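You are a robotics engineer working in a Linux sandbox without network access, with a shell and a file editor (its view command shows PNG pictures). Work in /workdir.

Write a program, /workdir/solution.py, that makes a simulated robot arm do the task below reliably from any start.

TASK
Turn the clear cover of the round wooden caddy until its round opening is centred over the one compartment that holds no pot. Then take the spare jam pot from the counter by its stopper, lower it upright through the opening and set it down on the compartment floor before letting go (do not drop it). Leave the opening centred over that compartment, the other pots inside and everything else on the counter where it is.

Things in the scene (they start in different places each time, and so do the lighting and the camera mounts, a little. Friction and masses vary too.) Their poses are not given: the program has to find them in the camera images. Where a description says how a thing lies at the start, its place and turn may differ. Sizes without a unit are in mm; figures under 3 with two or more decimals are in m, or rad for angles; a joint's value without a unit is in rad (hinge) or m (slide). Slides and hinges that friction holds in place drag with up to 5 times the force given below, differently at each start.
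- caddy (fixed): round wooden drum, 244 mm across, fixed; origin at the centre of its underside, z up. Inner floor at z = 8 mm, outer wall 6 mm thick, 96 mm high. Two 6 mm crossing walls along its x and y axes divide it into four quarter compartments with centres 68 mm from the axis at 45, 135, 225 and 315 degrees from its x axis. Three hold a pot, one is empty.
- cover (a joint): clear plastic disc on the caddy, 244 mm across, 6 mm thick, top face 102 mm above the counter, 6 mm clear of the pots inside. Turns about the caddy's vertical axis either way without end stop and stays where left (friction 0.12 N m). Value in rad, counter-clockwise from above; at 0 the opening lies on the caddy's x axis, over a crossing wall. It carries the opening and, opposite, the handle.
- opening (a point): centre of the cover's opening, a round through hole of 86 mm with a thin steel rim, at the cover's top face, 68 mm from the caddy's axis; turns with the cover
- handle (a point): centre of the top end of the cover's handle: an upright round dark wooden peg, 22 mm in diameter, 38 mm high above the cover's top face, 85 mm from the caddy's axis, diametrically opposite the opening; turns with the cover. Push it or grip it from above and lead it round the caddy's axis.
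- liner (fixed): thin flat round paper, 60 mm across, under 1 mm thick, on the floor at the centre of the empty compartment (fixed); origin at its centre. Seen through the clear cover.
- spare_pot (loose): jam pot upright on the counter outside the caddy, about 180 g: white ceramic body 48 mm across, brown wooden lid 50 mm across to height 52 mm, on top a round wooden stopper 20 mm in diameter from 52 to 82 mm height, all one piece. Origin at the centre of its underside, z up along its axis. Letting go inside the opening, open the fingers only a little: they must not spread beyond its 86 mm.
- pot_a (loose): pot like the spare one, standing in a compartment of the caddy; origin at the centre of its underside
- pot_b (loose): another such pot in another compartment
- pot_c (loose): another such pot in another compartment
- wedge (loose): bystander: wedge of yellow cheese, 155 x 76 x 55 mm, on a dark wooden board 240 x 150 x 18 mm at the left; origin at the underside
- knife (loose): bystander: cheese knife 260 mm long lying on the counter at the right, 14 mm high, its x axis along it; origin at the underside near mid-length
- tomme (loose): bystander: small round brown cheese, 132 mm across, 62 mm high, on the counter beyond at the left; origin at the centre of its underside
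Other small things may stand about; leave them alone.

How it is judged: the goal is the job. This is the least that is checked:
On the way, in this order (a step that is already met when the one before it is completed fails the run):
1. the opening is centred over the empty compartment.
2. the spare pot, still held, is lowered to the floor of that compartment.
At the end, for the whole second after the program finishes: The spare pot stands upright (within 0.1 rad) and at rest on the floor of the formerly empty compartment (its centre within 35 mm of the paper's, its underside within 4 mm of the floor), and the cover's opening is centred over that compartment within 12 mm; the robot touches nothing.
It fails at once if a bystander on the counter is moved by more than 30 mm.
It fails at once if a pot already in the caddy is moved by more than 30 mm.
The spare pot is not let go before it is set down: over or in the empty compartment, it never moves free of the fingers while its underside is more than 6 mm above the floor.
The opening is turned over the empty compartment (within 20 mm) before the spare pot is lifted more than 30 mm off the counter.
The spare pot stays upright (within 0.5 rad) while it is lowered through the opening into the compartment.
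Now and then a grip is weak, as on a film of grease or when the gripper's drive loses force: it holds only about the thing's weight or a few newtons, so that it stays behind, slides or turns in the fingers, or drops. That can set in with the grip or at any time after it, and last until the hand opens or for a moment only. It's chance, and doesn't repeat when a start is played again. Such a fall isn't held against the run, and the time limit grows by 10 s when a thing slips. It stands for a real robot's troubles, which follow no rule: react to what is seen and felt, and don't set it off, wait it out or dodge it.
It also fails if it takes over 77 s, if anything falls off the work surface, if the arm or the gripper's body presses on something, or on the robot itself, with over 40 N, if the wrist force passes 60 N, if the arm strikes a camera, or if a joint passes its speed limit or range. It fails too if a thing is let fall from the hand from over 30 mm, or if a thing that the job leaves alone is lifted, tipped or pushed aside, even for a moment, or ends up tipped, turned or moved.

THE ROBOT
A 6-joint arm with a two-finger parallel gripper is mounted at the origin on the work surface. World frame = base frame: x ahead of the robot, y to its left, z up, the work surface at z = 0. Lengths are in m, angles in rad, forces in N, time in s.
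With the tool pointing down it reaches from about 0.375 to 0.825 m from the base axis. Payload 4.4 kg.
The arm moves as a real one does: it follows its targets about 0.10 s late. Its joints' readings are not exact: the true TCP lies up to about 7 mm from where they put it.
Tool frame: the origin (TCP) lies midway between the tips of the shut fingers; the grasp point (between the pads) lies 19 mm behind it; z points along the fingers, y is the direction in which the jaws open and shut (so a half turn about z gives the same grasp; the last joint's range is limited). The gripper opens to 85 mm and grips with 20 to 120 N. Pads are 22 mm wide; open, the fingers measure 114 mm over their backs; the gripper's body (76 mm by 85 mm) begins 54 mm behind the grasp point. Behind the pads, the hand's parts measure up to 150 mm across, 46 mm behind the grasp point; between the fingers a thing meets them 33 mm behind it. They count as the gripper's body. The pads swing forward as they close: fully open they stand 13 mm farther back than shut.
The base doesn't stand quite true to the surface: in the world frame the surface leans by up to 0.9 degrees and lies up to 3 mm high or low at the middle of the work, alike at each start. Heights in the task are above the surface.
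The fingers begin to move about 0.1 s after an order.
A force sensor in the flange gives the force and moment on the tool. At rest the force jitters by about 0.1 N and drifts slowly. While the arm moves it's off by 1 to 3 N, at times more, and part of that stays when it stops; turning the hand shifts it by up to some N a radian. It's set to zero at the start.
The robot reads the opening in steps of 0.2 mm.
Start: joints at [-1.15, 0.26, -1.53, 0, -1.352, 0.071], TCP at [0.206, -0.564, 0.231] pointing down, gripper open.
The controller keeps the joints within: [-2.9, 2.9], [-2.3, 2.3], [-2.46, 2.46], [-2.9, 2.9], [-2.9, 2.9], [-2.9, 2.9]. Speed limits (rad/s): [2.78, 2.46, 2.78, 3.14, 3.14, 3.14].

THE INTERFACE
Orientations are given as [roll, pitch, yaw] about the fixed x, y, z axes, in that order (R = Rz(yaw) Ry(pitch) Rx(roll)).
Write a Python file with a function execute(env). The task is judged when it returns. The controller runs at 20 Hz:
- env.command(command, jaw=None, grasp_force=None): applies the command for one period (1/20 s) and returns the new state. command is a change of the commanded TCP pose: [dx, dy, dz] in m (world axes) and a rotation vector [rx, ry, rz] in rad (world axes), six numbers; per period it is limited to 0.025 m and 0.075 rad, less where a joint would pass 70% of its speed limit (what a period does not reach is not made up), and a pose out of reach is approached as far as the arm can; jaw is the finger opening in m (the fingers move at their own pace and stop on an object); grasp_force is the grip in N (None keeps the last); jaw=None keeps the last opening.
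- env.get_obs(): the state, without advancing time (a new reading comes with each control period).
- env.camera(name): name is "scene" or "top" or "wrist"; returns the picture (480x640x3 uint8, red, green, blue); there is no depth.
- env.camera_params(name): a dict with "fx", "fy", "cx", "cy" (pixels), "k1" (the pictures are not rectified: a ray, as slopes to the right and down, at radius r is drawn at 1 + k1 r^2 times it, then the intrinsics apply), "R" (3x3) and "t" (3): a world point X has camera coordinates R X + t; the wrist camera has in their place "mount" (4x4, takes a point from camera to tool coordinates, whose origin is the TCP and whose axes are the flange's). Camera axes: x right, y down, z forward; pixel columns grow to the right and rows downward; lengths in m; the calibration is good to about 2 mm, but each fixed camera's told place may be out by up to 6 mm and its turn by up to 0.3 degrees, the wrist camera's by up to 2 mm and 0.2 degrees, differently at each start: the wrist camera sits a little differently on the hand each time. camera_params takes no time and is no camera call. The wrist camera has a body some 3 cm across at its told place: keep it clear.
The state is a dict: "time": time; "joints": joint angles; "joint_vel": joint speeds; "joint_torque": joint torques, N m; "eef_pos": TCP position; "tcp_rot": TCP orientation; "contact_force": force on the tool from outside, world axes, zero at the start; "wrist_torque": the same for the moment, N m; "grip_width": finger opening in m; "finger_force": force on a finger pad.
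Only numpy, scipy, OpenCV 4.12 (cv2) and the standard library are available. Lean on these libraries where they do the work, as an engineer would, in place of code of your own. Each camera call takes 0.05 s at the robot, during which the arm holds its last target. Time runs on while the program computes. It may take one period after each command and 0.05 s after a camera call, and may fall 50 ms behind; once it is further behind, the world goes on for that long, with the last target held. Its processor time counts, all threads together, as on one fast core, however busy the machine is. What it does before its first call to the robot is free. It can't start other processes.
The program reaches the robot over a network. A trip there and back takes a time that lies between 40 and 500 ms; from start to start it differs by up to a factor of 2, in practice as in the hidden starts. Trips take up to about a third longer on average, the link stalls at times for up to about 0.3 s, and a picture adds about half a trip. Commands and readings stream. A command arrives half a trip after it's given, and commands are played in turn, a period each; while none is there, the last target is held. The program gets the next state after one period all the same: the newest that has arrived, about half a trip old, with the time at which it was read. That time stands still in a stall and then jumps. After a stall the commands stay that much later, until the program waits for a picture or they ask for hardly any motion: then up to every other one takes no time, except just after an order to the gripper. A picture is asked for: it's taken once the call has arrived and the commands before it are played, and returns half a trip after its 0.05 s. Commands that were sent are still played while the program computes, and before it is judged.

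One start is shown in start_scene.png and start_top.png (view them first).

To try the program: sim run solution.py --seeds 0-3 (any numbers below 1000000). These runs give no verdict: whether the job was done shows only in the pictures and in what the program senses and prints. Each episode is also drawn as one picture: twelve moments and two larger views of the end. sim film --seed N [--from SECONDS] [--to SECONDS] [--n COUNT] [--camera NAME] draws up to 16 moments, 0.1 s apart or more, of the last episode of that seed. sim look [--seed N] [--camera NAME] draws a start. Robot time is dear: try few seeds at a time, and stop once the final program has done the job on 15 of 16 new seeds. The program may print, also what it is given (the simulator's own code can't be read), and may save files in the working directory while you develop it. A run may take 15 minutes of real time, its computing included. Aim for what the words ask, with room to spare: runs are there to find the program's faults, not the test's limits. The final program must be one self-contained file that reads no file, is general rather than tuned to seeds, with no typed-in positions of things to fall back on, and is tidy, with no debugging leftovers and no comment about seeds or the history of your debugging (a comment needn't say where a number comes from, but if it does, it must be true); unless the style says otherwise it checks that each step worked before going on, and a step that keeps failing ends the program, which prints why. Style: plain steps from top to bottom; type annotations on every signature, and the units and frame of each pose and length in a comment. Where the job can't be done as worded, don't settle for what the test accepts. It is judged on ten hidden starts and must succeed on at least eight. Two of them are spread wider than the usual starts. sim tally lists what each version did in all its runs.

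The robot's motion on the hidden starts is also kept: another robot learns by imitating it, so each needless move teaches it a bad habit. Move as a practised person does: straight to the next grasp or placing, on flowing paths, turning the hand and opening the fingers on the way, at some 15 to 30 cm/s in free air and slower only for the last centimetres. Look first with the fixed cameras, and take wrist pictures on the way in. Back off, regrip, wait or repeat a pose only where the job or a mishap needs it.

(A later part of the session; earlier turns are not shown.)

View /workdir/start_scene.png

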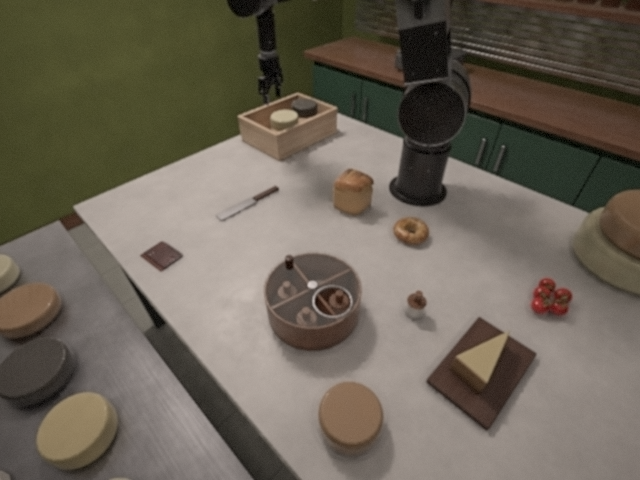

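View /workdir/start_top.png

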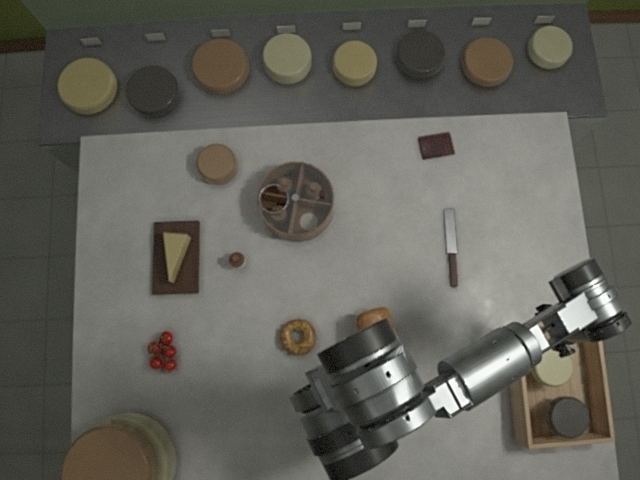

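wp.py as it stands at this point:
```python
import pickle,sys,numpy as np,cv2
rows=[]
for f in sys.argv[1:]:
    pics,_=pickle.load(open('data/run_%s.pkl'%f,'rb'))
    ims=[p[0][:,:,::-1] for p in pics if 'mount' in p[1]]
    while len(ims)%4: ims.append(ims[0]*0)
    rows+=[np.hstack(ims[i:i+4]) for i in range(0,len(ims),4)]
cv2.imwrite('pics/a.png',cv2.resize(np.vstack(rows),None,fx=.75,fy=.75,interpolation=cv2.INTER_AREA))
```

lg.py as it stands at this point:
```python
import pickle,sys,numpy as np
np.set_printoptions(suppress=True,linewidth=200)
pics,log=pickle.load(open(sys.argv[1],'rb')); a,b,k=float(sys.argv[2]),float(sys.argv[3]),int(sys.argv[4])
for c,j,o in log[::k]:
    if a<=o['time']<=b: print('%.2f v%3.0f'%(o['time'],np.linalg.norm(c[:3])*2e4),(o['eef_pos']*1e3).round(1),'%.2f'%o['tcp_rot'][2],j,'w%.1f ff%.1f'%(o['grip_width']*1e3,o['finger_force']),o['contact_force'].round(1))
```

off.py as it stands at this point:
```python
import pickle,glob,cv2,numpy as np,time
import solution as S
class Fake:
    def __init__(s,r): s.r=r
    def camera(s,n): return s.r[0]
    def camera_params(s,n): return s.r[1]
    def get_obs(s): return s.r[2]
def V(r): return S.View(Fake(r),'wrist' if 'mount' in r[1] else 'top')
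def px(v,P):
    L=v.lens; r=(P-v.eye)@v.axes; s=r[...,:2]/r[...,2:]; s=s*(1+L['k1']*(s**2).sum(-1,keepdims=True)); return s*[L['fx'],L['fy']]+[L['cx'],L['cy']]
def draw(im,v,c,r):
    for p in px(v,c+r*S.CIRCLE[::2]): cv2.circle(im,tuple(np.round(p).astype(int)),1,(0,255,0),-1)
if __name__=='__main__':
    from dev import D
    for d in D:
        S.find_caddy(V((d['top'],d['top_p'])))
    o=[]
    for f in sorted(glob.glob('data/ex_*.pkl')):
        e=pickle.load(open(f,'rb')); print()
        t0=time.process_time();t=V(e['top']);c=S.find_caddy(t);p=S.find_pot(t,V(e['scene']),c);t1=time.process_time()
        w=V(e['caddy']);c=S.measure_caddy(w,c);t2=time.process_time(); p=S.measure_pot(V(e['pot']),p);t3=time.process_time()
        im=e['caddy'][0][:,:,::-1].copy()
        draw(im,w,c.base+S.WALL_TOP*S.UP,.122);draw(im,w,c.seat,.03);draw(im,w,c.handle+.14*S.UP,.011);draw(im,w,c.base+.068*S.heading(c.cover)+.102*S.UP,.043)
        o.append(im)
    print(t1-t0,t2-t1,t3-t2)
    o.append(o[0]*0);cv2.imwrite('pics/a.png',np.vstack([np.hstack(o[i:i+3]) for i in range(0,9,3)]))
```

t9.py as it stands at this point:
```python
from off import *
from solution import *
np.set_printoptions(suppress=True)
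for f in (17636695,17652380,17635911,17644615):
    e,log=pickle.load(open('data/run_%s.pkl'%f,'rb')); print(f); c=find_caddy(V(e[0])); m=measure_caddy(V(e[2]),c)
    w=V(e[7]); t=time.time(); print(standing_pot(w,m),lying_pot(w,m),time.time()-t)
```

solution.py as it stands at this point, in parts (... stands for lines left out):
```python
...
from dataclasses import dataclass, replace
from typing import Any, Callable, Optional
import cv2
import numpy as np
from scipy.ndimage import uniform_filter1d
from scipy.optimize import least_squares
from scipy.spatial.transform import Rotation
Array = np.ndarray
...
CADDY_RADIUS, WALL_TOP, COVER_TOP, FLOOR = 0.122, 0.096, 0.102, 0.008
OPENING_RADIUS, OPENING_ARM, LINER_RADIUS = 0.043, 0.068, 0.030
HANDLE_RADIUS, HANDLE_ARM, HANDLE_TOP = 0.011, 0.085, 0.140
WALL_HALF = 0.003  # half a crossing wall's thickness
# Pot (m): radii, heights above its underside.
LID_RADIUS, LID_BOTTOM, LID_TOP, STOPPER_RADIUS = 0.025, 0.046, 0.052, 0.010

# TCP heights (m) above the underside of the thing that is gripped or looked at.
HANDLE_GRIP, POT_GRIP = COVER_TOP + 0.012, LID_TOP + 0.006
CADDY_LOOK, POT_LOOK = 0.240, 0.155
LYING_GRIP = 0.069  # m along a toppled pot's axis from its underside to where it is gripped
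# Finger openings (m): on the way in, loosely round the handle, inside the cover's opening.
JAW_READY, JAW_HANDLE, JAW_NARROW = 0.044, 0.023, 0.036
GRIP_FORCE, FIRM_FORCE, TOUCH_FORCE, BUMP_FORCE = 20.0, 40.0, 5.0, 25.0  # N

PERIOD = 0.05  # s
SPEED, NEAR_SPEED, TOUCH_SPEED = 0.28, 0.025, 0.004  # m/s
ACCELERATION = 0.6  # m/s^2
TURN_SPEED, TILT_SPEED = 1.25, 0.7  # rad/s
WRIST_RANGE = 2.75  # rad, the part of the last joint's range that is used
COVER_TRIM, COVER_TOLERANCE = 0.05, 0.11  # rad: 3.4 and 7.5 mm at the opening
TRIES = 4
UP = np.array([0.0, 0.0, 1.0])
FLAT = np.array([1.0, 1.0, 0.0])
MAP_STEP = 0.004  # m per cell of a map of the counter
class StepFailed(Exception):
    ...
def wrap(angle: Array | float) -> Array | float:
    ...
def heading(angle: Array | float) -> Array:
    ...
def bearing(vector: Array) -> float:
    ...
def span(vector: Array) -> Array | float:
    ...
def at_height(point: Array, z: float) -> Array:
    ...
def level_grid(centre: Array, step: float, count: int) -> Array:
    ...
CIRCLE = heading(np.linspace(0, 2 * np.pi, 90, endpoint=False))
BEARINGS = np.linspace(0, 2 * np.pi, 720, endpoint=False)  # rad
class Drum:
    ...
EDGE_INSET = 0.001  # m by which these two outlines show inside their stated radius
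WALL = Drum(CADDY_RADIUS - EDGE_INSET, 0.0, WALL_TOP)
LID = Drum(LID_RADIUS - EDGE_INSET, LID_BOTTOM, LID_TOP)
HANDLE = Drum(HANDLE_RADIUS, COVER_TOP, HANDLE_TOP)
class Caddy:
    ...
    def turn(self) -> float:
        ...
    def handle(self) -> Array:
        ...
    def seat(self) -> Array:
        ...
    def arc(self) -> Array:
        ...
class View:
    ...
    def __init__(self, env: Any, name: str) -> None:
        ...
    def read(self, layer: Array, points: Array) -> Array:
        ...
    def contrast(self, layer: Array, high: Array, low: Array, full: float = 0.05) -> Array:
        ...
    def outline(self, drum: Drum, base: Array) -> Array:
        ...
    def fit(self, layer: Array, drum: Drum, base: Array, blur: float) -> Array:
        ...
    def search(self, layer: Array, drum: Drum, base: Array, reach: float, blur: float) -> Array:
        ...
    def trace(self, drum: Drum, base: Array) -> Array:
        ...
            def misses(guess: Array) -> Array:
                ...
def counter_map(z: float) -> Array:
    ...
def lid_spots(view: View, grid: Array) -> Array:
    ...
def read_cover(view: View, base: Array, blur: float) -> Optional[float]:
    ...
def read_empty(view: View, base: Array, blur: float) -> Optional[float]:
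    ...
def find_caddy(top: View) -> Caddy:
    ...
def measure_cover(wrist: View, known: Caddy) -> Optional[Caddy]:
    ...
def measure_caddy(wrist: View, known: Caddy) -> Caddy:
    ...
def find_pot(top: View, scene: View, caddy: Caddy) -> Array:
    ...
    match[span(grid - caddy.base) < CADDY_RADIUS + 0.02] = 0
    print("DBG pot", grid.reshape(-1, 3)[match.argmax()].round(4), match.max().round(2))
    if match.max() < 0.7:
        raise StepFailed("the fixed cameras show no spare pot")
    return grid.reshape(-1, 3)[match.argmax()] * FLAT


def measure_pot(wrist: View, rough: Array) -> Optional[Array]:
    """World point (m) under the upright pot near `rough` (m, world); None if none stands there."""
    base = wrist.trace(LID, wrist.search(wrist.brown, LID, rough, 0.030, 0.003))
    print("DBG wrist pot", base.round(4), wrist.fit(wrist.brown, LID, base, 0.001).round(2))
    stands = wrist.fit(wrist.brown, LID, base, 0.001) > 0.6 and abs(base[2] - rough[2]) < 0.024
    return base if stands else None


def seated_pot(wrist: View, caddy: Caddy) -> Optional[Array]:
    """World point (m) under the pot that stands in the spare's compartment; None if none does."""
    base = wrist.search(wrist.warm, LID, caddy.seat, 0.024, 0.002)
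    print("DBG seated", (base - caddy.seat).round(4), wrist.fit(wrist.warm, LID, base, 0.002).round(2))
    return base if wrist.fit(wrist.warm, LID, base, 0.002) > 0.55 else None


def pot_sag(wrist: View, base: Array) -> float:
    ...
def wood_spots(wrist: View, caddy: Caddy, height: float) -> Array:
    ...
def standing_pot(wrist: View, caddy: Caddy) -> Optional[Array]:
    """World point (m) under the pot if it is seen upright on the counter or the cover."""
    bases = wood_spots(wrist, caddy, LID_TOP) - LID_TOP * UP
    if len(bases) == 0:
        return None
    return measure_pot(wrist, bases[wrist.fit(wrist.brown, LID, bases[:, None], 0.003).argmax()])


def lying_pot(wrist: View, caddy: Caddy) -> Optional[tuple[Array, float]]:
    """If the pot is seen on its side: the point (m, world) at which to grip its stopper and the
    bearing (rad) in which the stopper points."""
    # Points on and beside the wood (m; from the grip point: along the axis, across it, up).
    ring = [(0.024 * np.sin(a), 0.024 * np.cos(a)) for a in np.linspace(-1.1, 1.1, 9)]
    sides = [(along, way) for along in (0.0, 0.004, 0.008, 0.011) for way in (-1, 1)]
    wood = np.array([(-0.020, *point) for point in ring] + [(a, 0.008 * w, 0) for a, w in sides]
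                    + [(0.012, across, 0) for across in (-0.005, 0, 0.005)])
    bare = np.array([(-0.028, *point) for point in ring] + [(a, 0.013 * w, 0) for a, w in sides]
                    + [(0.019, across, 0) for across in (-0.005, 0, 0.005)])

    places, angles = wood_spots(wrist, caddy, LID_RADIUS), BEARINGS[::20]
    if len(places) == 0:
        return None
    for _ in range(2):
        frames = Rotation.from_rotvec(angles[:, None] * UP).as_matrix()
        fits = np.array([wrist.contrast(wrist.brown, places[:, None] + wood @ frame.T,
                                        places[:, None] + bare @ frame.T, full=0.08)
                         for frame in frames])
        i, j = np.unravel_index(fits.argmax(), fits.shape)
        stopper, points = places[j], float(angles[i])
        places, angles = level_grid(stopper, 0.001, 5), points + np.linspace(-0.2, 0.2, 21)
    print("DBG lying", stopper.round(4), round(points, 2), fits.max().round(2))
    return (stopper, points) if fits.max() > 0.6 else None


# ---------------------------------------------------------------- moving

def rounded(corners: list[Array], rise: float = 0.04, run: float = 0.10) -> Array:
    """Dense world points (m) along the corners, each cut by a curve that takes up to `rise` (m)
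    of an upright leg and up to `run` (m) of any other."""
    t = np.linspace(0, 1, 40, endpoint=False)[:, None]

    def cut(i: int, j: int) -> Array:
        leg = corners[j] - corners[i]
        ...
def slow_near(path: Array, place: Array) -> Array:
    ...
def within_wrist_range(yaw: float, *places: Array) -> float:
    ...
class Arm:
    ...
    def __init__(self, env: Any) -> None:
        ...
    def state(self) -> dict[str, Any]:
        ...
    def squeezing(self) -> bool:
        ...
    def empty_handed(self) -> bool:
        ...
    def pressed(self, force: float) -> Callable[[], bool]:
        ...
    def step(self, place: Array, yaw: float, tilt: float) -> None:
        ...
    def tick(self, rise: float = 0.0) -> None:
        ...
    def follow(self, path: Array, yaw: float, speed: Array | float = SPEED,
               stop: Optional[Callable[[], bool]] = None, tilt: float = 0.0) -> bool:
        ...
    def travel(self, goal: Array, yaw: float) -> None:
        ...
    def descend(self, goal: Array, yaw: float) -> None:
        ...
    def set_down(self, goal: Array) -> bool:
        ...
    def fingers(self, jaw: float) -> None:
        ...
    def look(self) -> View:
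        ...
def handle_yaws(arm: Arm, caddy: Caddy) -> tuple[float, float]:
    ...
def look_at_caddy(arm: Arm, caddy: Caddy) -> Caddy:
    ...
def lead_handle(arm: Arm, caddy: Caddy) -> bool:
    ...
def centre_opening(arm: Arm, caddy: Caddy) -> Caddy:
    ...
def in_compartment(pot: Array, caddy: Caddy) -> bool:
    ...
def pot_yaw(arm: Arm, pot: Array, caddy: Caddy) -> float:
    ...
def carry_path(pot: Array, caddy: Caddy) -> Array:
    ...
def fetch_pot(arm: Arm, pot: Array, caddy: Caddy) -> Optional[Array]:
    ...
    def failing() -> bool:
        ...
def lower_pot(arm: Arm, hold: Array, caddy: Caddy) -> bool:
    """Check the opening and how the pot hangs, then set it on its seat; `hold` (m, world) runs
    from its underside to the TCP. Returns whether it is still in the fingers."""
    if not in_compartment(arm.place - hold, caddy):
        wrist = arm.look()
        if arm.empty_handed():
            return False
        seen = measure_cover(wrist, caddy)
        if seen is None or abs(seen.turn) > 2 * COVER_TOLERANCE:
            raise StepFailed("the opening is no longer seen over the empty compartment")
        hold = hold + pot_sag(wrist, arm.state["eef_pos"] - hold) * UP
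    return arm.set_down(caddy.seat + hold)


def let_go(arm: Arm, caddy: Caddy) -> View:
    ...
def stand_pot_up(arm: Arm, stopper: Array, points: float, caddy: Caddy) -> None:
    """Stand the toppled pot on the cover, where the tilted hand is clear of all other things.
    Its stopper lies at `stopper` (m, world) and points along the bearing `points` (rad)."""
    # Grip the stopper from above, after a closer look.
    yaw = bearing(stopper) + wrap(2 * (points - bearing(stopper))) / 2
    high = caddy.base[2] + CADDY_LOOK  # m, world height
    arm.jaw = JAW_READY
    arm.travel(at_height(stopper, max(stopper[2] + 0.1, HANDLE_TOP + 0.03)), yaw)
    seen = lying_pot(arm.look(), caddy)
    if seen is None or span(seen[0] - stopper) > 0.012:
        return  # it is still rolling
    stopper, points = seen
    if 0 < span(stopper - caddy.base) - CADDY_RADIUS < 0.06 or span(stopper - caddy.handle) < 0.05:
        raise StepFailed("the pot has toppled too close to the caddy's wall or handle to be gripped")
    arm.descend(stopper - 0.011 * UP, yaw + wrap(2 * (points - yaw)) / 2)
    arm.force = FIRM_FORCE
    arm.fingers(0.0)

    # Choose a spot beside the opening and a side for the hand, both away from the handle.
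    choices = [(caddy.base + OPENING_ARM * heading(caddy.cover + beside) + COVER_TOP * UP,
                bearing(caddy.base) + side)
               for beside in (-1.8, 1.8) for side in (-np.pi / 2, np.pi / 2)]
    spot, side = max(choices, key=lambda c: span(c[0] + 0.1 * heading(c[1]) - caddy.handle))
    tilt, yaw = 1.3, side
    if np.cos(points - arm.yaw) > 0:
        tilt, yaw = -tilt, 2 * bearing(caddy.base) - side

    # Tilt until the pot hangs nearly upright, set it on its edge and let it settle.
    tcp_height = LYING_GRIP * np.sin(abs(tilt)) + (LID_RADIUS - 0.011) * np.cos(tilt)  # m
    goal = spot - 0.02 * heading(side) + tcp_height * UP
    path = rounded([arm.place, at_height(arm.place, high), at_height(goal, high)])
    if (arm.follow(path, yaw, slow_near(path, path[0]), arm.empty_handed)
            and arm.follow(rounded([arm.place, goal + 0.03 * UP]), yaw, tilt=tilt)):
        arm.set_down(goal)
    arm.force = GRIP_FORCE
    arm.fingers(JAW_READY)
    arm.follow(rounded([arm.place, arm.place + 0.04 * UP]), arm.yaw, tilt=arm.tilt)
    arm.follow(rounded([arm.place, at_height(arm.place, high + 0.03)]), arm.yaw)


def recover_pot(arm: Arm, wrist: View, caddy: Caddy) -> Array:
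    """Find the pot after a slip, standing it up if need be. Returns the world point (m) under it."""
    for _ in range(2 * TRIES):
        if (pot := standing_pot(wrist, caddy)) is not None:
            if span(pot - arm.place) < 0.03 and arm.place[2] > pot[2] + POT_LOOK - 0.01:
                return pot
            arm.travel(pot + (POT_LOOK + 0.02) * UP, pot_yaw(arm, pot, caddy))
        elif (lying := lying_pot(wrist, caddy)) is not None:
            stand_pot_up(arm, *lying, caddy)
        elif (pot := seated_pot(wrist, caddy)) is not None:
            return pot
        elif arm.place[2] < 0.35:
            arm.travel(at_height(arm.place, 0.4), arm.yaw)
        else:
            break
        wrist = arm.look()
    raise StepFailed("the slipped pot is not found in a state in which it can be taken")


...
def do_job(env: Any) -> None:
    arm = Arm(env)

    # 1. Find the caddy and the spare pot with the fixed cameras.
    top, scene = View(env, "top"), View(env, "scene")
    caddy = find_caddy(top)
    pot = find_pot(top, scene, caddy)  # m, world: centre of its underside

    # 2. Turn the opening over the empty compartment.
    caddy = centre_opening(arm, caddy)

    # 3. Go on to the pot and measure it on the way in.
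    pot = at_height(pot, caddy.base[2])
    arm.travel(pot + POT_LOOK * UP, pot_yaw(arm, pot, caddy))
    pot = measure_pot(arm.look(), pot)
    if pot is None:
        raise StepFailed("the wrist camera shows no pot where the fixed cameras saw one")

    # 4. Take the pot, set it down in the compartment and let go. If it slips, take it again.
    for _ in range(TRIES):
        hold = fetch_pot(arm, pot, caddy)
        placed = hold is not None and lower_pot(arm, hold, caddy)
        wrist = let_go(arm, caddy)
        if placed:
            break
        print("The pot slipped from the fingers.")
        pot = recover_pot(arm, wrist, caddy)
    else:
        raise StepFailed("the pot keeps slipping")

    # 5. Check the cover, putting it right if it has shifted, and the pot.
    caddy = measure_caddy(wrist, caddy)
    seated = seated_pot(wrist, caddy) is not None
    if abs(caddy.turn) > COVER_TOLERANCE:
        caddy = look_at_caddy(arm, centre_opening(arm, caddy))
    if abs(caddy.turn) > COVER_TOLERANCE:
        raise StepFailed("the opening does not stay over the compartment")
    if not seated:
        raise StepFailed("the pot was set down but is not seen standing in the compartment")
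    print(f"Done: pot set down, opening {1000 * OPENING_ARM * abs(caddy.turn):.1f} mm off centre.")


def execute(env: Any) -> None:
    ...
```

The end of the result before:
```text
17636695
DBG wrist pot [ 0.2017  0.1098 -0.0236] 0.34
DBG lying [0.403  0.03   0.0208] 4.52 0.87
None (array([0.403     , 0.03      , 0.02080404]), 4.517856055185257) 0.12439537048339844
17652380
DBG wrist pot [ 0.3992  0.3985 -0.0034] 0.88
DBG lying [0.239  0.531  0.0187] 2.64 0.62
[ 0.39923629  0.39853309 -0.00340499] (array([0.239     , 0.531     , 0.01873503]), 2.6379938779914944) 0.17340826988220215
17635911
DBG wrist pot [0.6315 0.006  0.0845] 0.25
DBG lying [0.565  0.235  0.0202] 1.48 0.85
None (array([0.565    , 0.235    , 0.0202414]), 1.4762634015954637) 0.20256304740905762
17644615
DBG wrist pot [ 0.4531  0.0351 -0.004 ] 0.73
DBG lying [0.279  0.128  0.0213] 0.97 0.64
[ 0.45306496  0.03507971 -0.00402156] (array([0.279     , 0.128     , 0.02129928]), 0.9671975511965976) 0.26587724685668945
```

```bash
cd /workdir; sed -i 's/return (stopper, points) if fits.max() > 0.6 /return (stopper, points) if fits.max() > 0.7 /' solution.py; mv data/run_* old/; (cat solution.py tail.py drop.py; echo "DROPS=[34,36]") > run.py; sim run run.py --seeds 3,7,12,13 | grep -v -E "DBG (empty|cover)"
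```

```text
seed 3: ran (40.19 s, 0.36 s of it while the program computed)
  peaks (forces smoothed over 0.04 s; joint_speed as a share of its limit): {'wrist_N': 39.87, 'joint_speed': 0.49}
  printed:
    DBG pot [0.382 0.384 0.052] 1.4
    drop at 36
    DBG arrived 3.0
    DBG wrist pot [ 0.3801  0.3886 -0.0012] 0.89
    The pot slipped from the fingers.
    DBG wrist pot [ 0.2047  0.1095 -0.0197] 0.36
    DBG lying [0.393 0.038 0.021] 4.48 0.87
    DBG lying [0.398 0.04  0.021] 4.54 0.87
    DBG touch 0.0007 28.5833
    DBG wrist pot [ 0.5149 -0.2666  0.1058] 0.72
    DBG sag -0.0025 0.63
    DBG touch 0.0087 36.8083
    DBG seated [0.004  0.0025 0.    ] 0.76
    Done: pot set down, opening 1.2 mm off centre.
    saved data/run_18217950.pkl
seed 7: stopped at 18.59 s: the force at the wrist passed 60 N (18.59 s, 0.26 s of it while the program computed)
  peaks (forces smoothed over 0.04 s; joint_speed as a share of its limit): {'wrist_N': 60.73, 'joint_speed': 0.47}
  printed:
    DBG pot [0.454 0.204 0.052] 1.41
    drop at 34
    DBG arrived 2.0
    DBG wrist pot [ 0.4521  0.2056 -0.0028] 0.94
    The pot slipped from the fingers.
    DBG wrist pot [ 0.4827 -0.0224  0.0826] 0.28
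    DBG lying [0.624  0.248  0.0202] 1.88 0.82
    DBG lying [0.625  0.248  0.0202] 1.9 0.81
    saved data/run_18197204.pkl
seed 12: ran (42.63 s, 0.28 s of it while the program computed)
  peaks (forces smoothed over 0.04 s; joint_speed as a share of its limit): {'wrist_N': 27.14, 'joint_speed': 0.4}
  printed:
    DBG pot [0.598 0.22  0.052] 1.42
    drop at 34
    DBG arrived 2.0
    DBG wrist pot [ 0.593   0.215  -0.0026] 0.96
    The pot slipped from the fingers.
    DBG wrist pot [0.6077 0.0146 0.0839] 0.24
    DBG lying [0.553  0.181  0.0203] 1.88 0.75
    DBG lying [0.553  0.178  0.0203] 1.92 0.9
    DBG touch -0.001 29.275
    DBG wrist pot [ 0.7039 -0.0658  0.1011] 0.82
    DBG sag 0.007 0.75
    DBG touch -0.0021 39.3333
    DBG seated [0.0025 0.001  0.    ] 0.97
    Done: pot set down, opening 4.2 mm off centre.
    saved data/run_18220375.pkl
seed 13: ran (18.48 s, 0.58 s of it while the program computed)
  peaks (forces smoothed over 0.04 s; joint_speed as a share of its limit): {'wrist_N': 3.22, 'joint_speed': 0.36}
  printed:
    DBG pot [0.57  0.304 0.052] 1.42
    drop at 34
    DBG arrived 1.0
    DBG wrist pot [ 0.5597  0.2986 -0.0034] 0.89
    The pot slipped from the fingers.
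    DBG wrist pot [ 0.2701  0.1249 -0.0251] 0.41
    DBG lying [0.281  0.125  0.0206] 1.4 0.57
    DBG seated [ 0.0095 -0.015   0.    ] 0.27
    DBG wrist pot [0.2206 0.1326 0.0077] 0.29
    DBG lying [0.218  0.148  0.0206] 5.24 0.49
    DBG seated [-0.0215 -0.0255  0.    ] 0.29
    Stopped: the slipped pot is not found in a state in which it can be taken.
    saved data/run_18196365.pkl
seed 3 drawn, picture: /workdir/pics/film_48_3.png
seed 7 drawn, picture: /workdir/pics/film_48_7.png
seed 12 drawn, picture: /workdir/pics/film_48_12.png
seed 13 drawn, picture: /workdir/pics/film_48_13.png
4 run
```

```bash
cd /workdir; cat > wp.py <<'E'
import pickle,sys,numpy as np,cv2
rows=[]
for f in sys.argv[2:]:
    pics,_=pickle.load(open('data/run_%s.pkl'%f,'rb'))
    ims=[p[0][:,:,::-1] for p in pics if 'mount' in p[1]][int(sys.argv[1]):][:4]
    while len(ims)%4: ims.append(ims[0]*0)
    rows+=[np.hstack(ims)]
cv2.imwrite('pics/a.png',cv2.resize(np.vstack(rows),None,fx=.7,fy=.7,interpolation=cv2.INTER_AREA))
E
python3 wp.py 3 18217950 18197204 18220375 18196365; python3 lg.py data/run_18197204.pkl 18.2 19 1; sim film --seed 3 --from 19 --to 34 --n 12 --camera scene
```

View /workdir/pics/a.png

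```text
18.20 v270 [631.5 251.1 152.7] 1.88 0.044 w44.0 ff0.0 [-5.  -3.8  1.6]
18.24 v269 [630.7 250.7 143.1] 1.88 0.044 w44.0 ff0.0 [-4.9 -2.8  2.2]
18.30 v251 [629.6 250.1 127.7] 1.89 0.044 w44.0 ff0.0 [-6.2 -4.3  0.5]
18.35 v223 [628.9 249.8 113.5] 1.89 0.044 w44.0 ff0.0 [-6.6 -2.5  0.3]
18.40 v193 [628.4 249.6  98.9] 1.89 0.044 w44.0 ff0.0 [-5.5 -2.9  0.4]
18.45 v163 [627.9 249.4  84.6] 1.89 0.044 w44.0 ff0.0 [-6.9 -2.6  0.4]
18.50 v135 [627.2 249.1  71. ] 1.89 0.044 w44.0 ff0.0 [-5.2 -3.3  0.4]
picture: /workdir/pics/part_0_3.png
```

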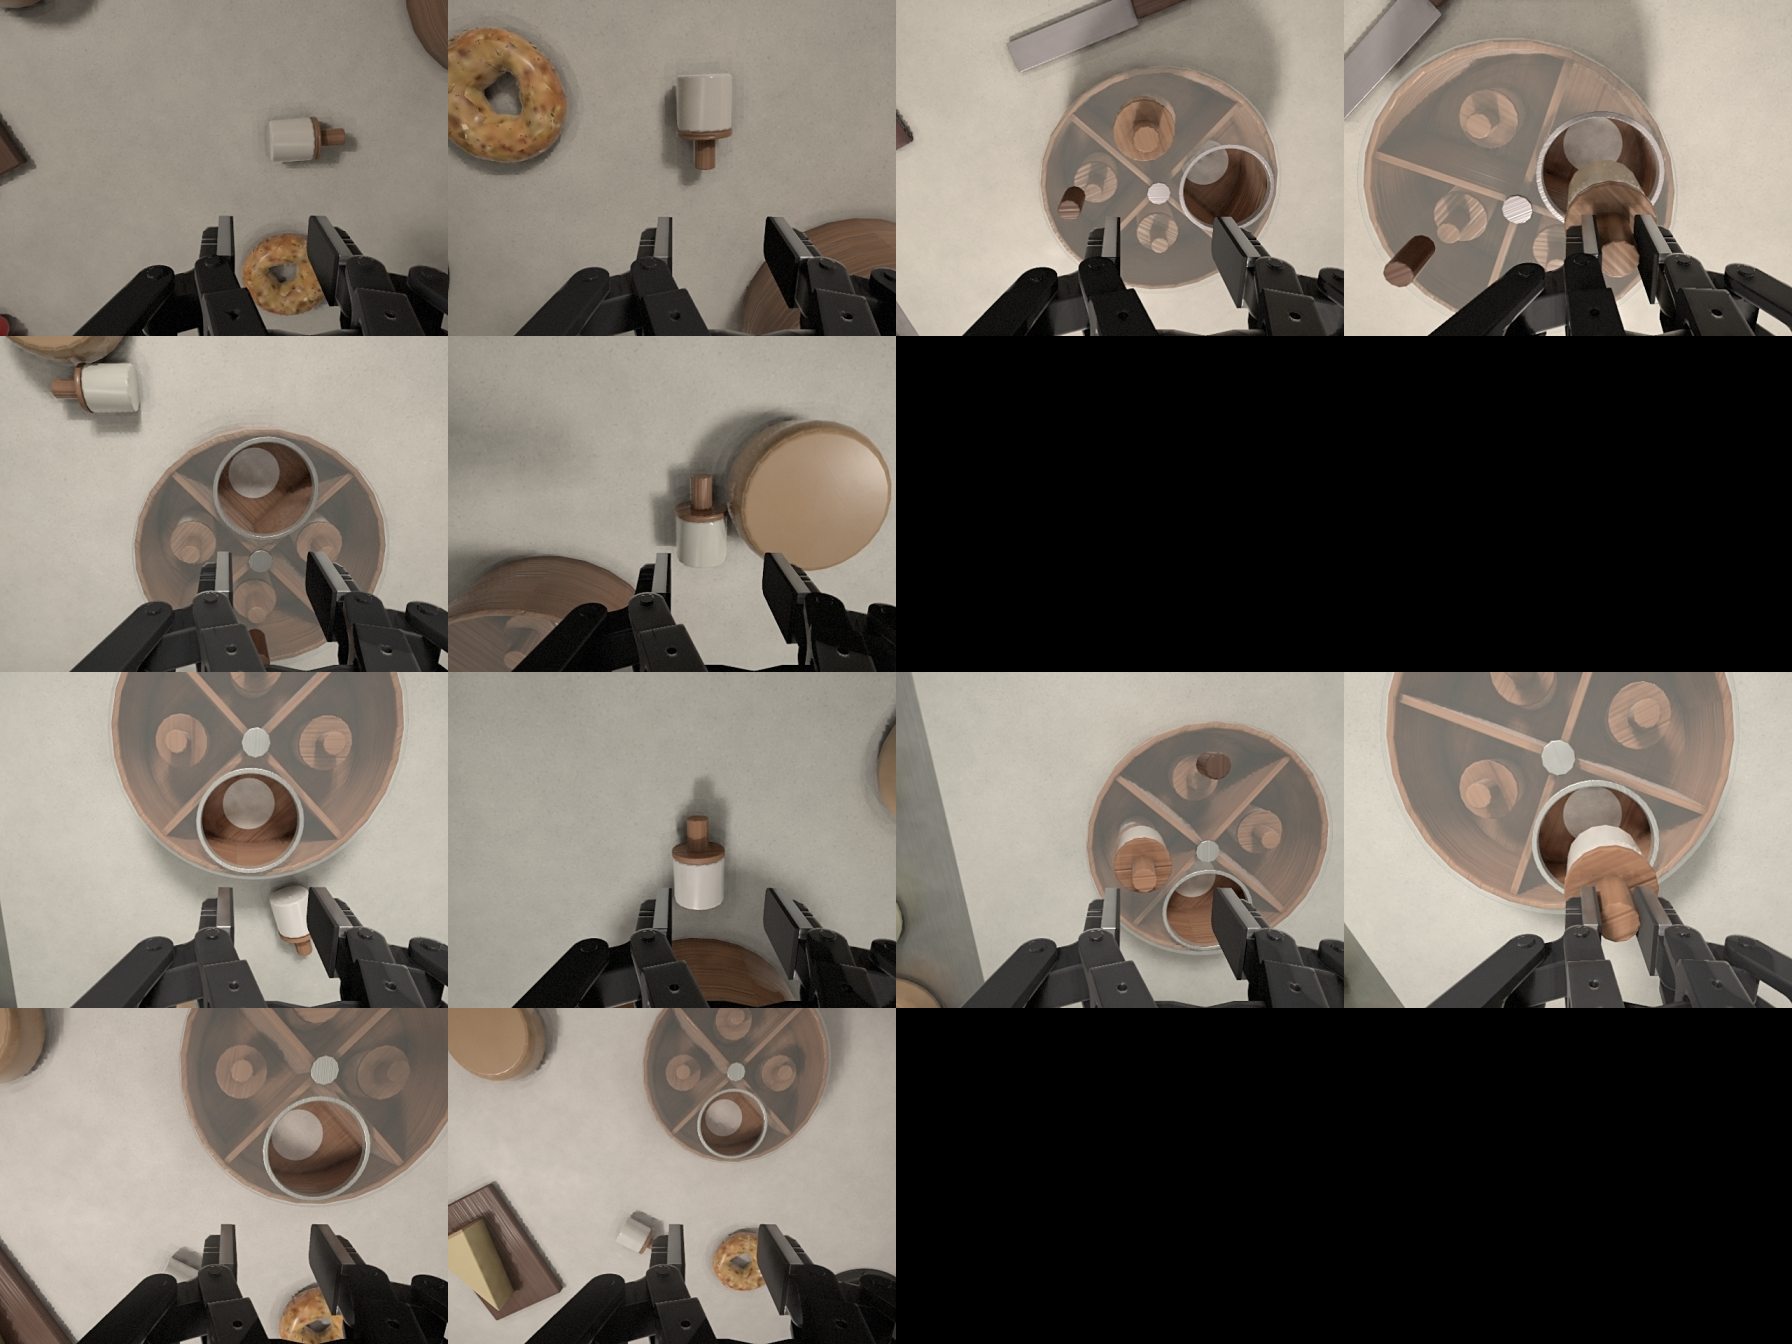

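```bash
cd /workdir; python3 - <<'E'
s=open('solution.py').read()
def between(a,b,new):
    global s
    i=s.index(a); j=s.index(b,i) if b else len(s)
    s=s[:i]+new+s[j:]
def rep(a,b):
    global s
    assert a in s,a
    s=s.replace(a,b)
between("def measure_pot","def seated_pot",'''def measure_pot(wrist: View, rough: Array, slack: float) -> Optional[Array]:
    """World point (m) under the upright pot near `rough` (m, world), whose height is known to
    within `slack` (m); None if no pot stands there."""
    base = wrist.trace(LID, wrist.search(wrist.brown, LID, rough, 0.030, 0.003))
    print("DBG wrist pot", base.round(4), wrist.fit(wrist.brown, LID, base, 0.001).round(2))
    rise = base[2] - rough[2]  # m
    if wrist.fit(wrist.brown, LID, base, 0.001) < 0.52 or abs(rise) > slack + 0.012:
        return None
    sight = base + LID_TOP * UP - wrist.eye
    return base + sight * (np.clip(rise, -slack, slack) - rise) / sight[2]


''')
rep("    return measure_pot(wrist, bases[wrist.fit(wrist.brown, LID, bases[:, None], 0.003).argmax()])",
'''    base = bases[wrist.fit(wrist.brown, LID, bases[:, None], 0.003).argmax()]
    on_cover = span(base - caddy.base) < CADDY_RADIUS
    return measure_pot(wrist, base, 0.0 if on_cover else 0.020)''')
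rep("measure_pot(arm.look(), pot)","measure_pot(arm.look(), pot, 0.008)")
rep("\n\n# ---------------------------------------------------------------- moving",'''

def room_for_hand(wrist: View, stopper: Array, points: float, caddy: Caddy) -> bool:
    """Whether the hand fits round a stopper that lies at `stopper` (m, world) and points along
    the bearing `points` (rad)."""
    if span(stopper - caddy.base) < CADDY_RADIUS:
        return span(stopper - caddy.handle) > 0.055
    sideways = np.outer([-0.055, -0.04, -0.03, 0.03, 0.04, 0.055], heading(points + np.pi / 2))
    beside = stopper + 0.03 * UP + sideways  # m, world
    bare = np.nanmax(wrist.read(wrist.warm, beside)) < np.median(wrist.warm) + 0.06
    print("DBG room", wrist.read(wrist.warm, beside) - np.median(wrist.warm))
    return bare and span(stopper - caddy.base) > CADDY_RADIUS + 0.06


# ---------------------------------------------------------------- moving''')
rep("    seen = lying_pot(arm.look(), caddy)\n","    wrist = arm.look()\n    seen = lying_pot(wrist, caddy)\n")
between("    if 0 < span(stopper - caddy.base)","    arm.descend(stopper",'''    if not room_for_hand(wrist, stopper, points, caddy):
        raise StepFailed("the pot has toppled too close to another thing to be gripped")
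''')
rep('''        elif arm.place[2] < 0.35:
            arm.travel(at_height(arm.place, 0.4), arm.yaw)''','''        elif arm.place[2] < WIDE_LOOK - 0.01:
            behind_fingers = arm.place - 0.12 * heading(arm.yaw)  # m, world
            arm.travel(at_height(behind_fingers, WIDE_LOOK), arm.yaw)''')
rep("CADDY_LOOK, POT_LOOK = 0.240, 0.155","CADDY_LOOK, POT_LOOK, WIDE_LOOK = 0.240, 0.155, 0.400")
open('solution.py','w').write(s)
E
cat > t9.py <<'E'
from off import *
from solution import *
np.set_printoptions(suppress=True)
for f in (18217950,18197204,18220375):
    e,log=pickle.load(open('data/run_%s.pkl'%f,'rb')); c=find_caddy(V(e[0])); m=measure_caddy(V(e[2]),c)
    w=V(e[6]); print(room_for_hand(w,*lying_pot(w,m),m))
E
python3 t9.py | grep -v -E "cover|empty"
cat > drop2.py <<'E'

import random as _r
_cmd=_Rec.command
def _drop(s,c,jaw=None,grasp_force=None):
    if not hasattr(s,'n'): s.n=0; s.at=_r.SystemRandom().choice([2,7]); print('drop at',s.at)
    if jaw==0.0 and len(s.pics)>=6:
        s.n+=1
        if s.at<=s.n<s.at+3: jaw=0.0225
    return _cmd(s,c,jaw,grasp_force)
_Rec.command=_drop
E
mv data/run_* old/; cat solution.py tail.py drop2.py > run.py; sim run run.py --seeds 14-16 | grep -v -E "DBG (empty|cover)"; (cat solution.py tail.py drop.py; echo "DROPS=[34]") > run.py; sim run run.py --seeds 13 | grep -v -E "DBG (empty|cover)"
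```

```text
DBG lying [0.398 0.04  0.021] 4.54 0.87
DBG room [-0.00116109 -0.00383443 -0.0173176   0.00324658  0.00037174  0.00029068]
True
DBG lying [0.625  0.248  0.0202] 1.9 0.81
DBG room [ 0.14405608  0.14040522  0.09994267 -0.0192454  -0.01275151  0.00278086]
False
DBG lying [0.553  0.178  0.0203] 1.92 0.9
DBG room [ 0.00147264  0.00095845 -0.00206297 -0.00134678  0.00161941  0.00107517]
True
seed 14: ran (26.2 s, 0.3 s of it while the program computed)
  peaks (forces smoothed over 0.04 s; joint_speed as a share of its limit): {'wrist_N': 27.21, 'joint_speed': 0.34}
  printed:
    DBG pot [0.53  0.332 0.052] 1.4
    drop at 7
    DBG arrived 4.5
    DBG wrist pot [ 0.5316  0.3239 -0.0037] 0.85
    The grip is weak; gripping again.
    DBG sag -0.0035 0.65
    DBG touch 0.0528 17.05
    The pot slipped from the fingers.
    DBG wrist pot [ 0.4647 -0.1766  0.1062] 0.37
    DBG lying [ 0.465  -0.188   0.1234] 0.97 0.53
    DBG seated [-0.0085  0.001   0.    ] 0.87
    DBG touch -0.0001 22.9417
    DBG seated [0.0005 0.001  0.    ] 0.91
    Done: pot set down, opening 0.6 mm off centre.
    saved data/run_18567277.pkl
seed 15: stopped at 17.96 s: the force at the wrist passed 60 N (17.96 s, 0.28 s of it while the program computed)
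  peaks (forces smoothed over 0.04 s; joint_speed as a share of its limit): {'wrist_N': 68.61, 'joint_speed': 0.41}
  printed:
    DBG pot [0.618 0.276 0.052] 1.42
    drop at 2
    DBG arrived 2.5
    DBG wrist pot [ 0.6189  0.2719 -0.0044] 0.88
    DBG sag 0.0025 0.65
    DBG touch 0.0876 14.9833
    The pot slipped from the fingers.
    DBG wrist pot [0.5582 0.1124 0.0993] 0.28
    DBG lying [0.59   0.103  0.1245] 4.17 0.52
    DBG seated [-0.021  0.008  0.   ] 0.84
    saved data/run_18557282.pkl
seed 16: stopped at 17.40 s: the force at the wrist passed 60 N (17.4 s, 0.23 s of it while the program computed)
  peaks (forces smoothed over 0.04 s; joint_speed as a share of its limit): {'wrist_N': 75.41, 'joint_speed': 0.43}
  printed:
    DBG pot [0.382 0.328 0.052] 1.4
    drop at 2
    DBG arrived -0.5
    DBG wrist pot [ 0.3815  0.3312 -0.0007] 0.9
    DBG sag -0.003 0.73
    DBG touch 0.0901 14.7333
    The pot slipped from the fingers.
    DBG wrist pot [ 0.5832 -0.0977  0.1115] 0.47
    DBG lying [ 0.564  -0.103   0.1232] 5.45 0.54
    DBG seated [-0.004  0.005  0.   ] 0.95
    saved data/run_18554090.pkl
seed 14 drawn, picture: /workdir/pics/film_51_14.png
seed 15 drawn, picture: /workdir/pics/film_51_15.png
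seed 16 drawn, picture: /workdir/pics/film_51_16.png
3 run
seed 13: ran (22.88 s, 0.68 s of it while the program computed)
  peaks (forces smoothed over 0.04 s; joint_speed as a share of its limit): {'wrist_N': 3.22, 'joint_speed': 0.36}
  printed:
    DBG pot [0.57  0.304 0.052] 1.42
    drop at 34
    DBG arrived 1.0
    DBG wrist pot [ 0.5597  0.2986 -0.0034] 0.89
    The pot slipped from the fingers.
    DBG wrist pot [ 0.2701  0.1249 -0.0251] 0.41
    DBG lying [0.281  0.125  0.0206] 1.4 0.57
    DBG seated [ 0.0095 -0.015   0.    ] 0.27
    DBG wrist pot [ 0.2452  0.5506 -0.0441] 0.67
    DBG lying [0.259  0.543  0.0206] 0.45 0.9
    DBG lying [0.183  0.561  0.0206] 4.53 0.91
    DBG wrist pot [0.2009 0.5739 0.0068] 0.31
    DBG lying [0.183  0.561  0.0206] 4.51 0.91
    DBG lying [0.182  0.557  0.0206] 6.09 0.89
    DBG room [-0.00568879  0.34060043  0.39860833  0.2621178   0.00590061  0.00735752]
    Stopped: the pot has toppled too close to another thing to be gripped.
    saved data/run_18594976.pkl
seed 13 drawn, picture: /workdir/pics/film_52_13.png
1 run
```

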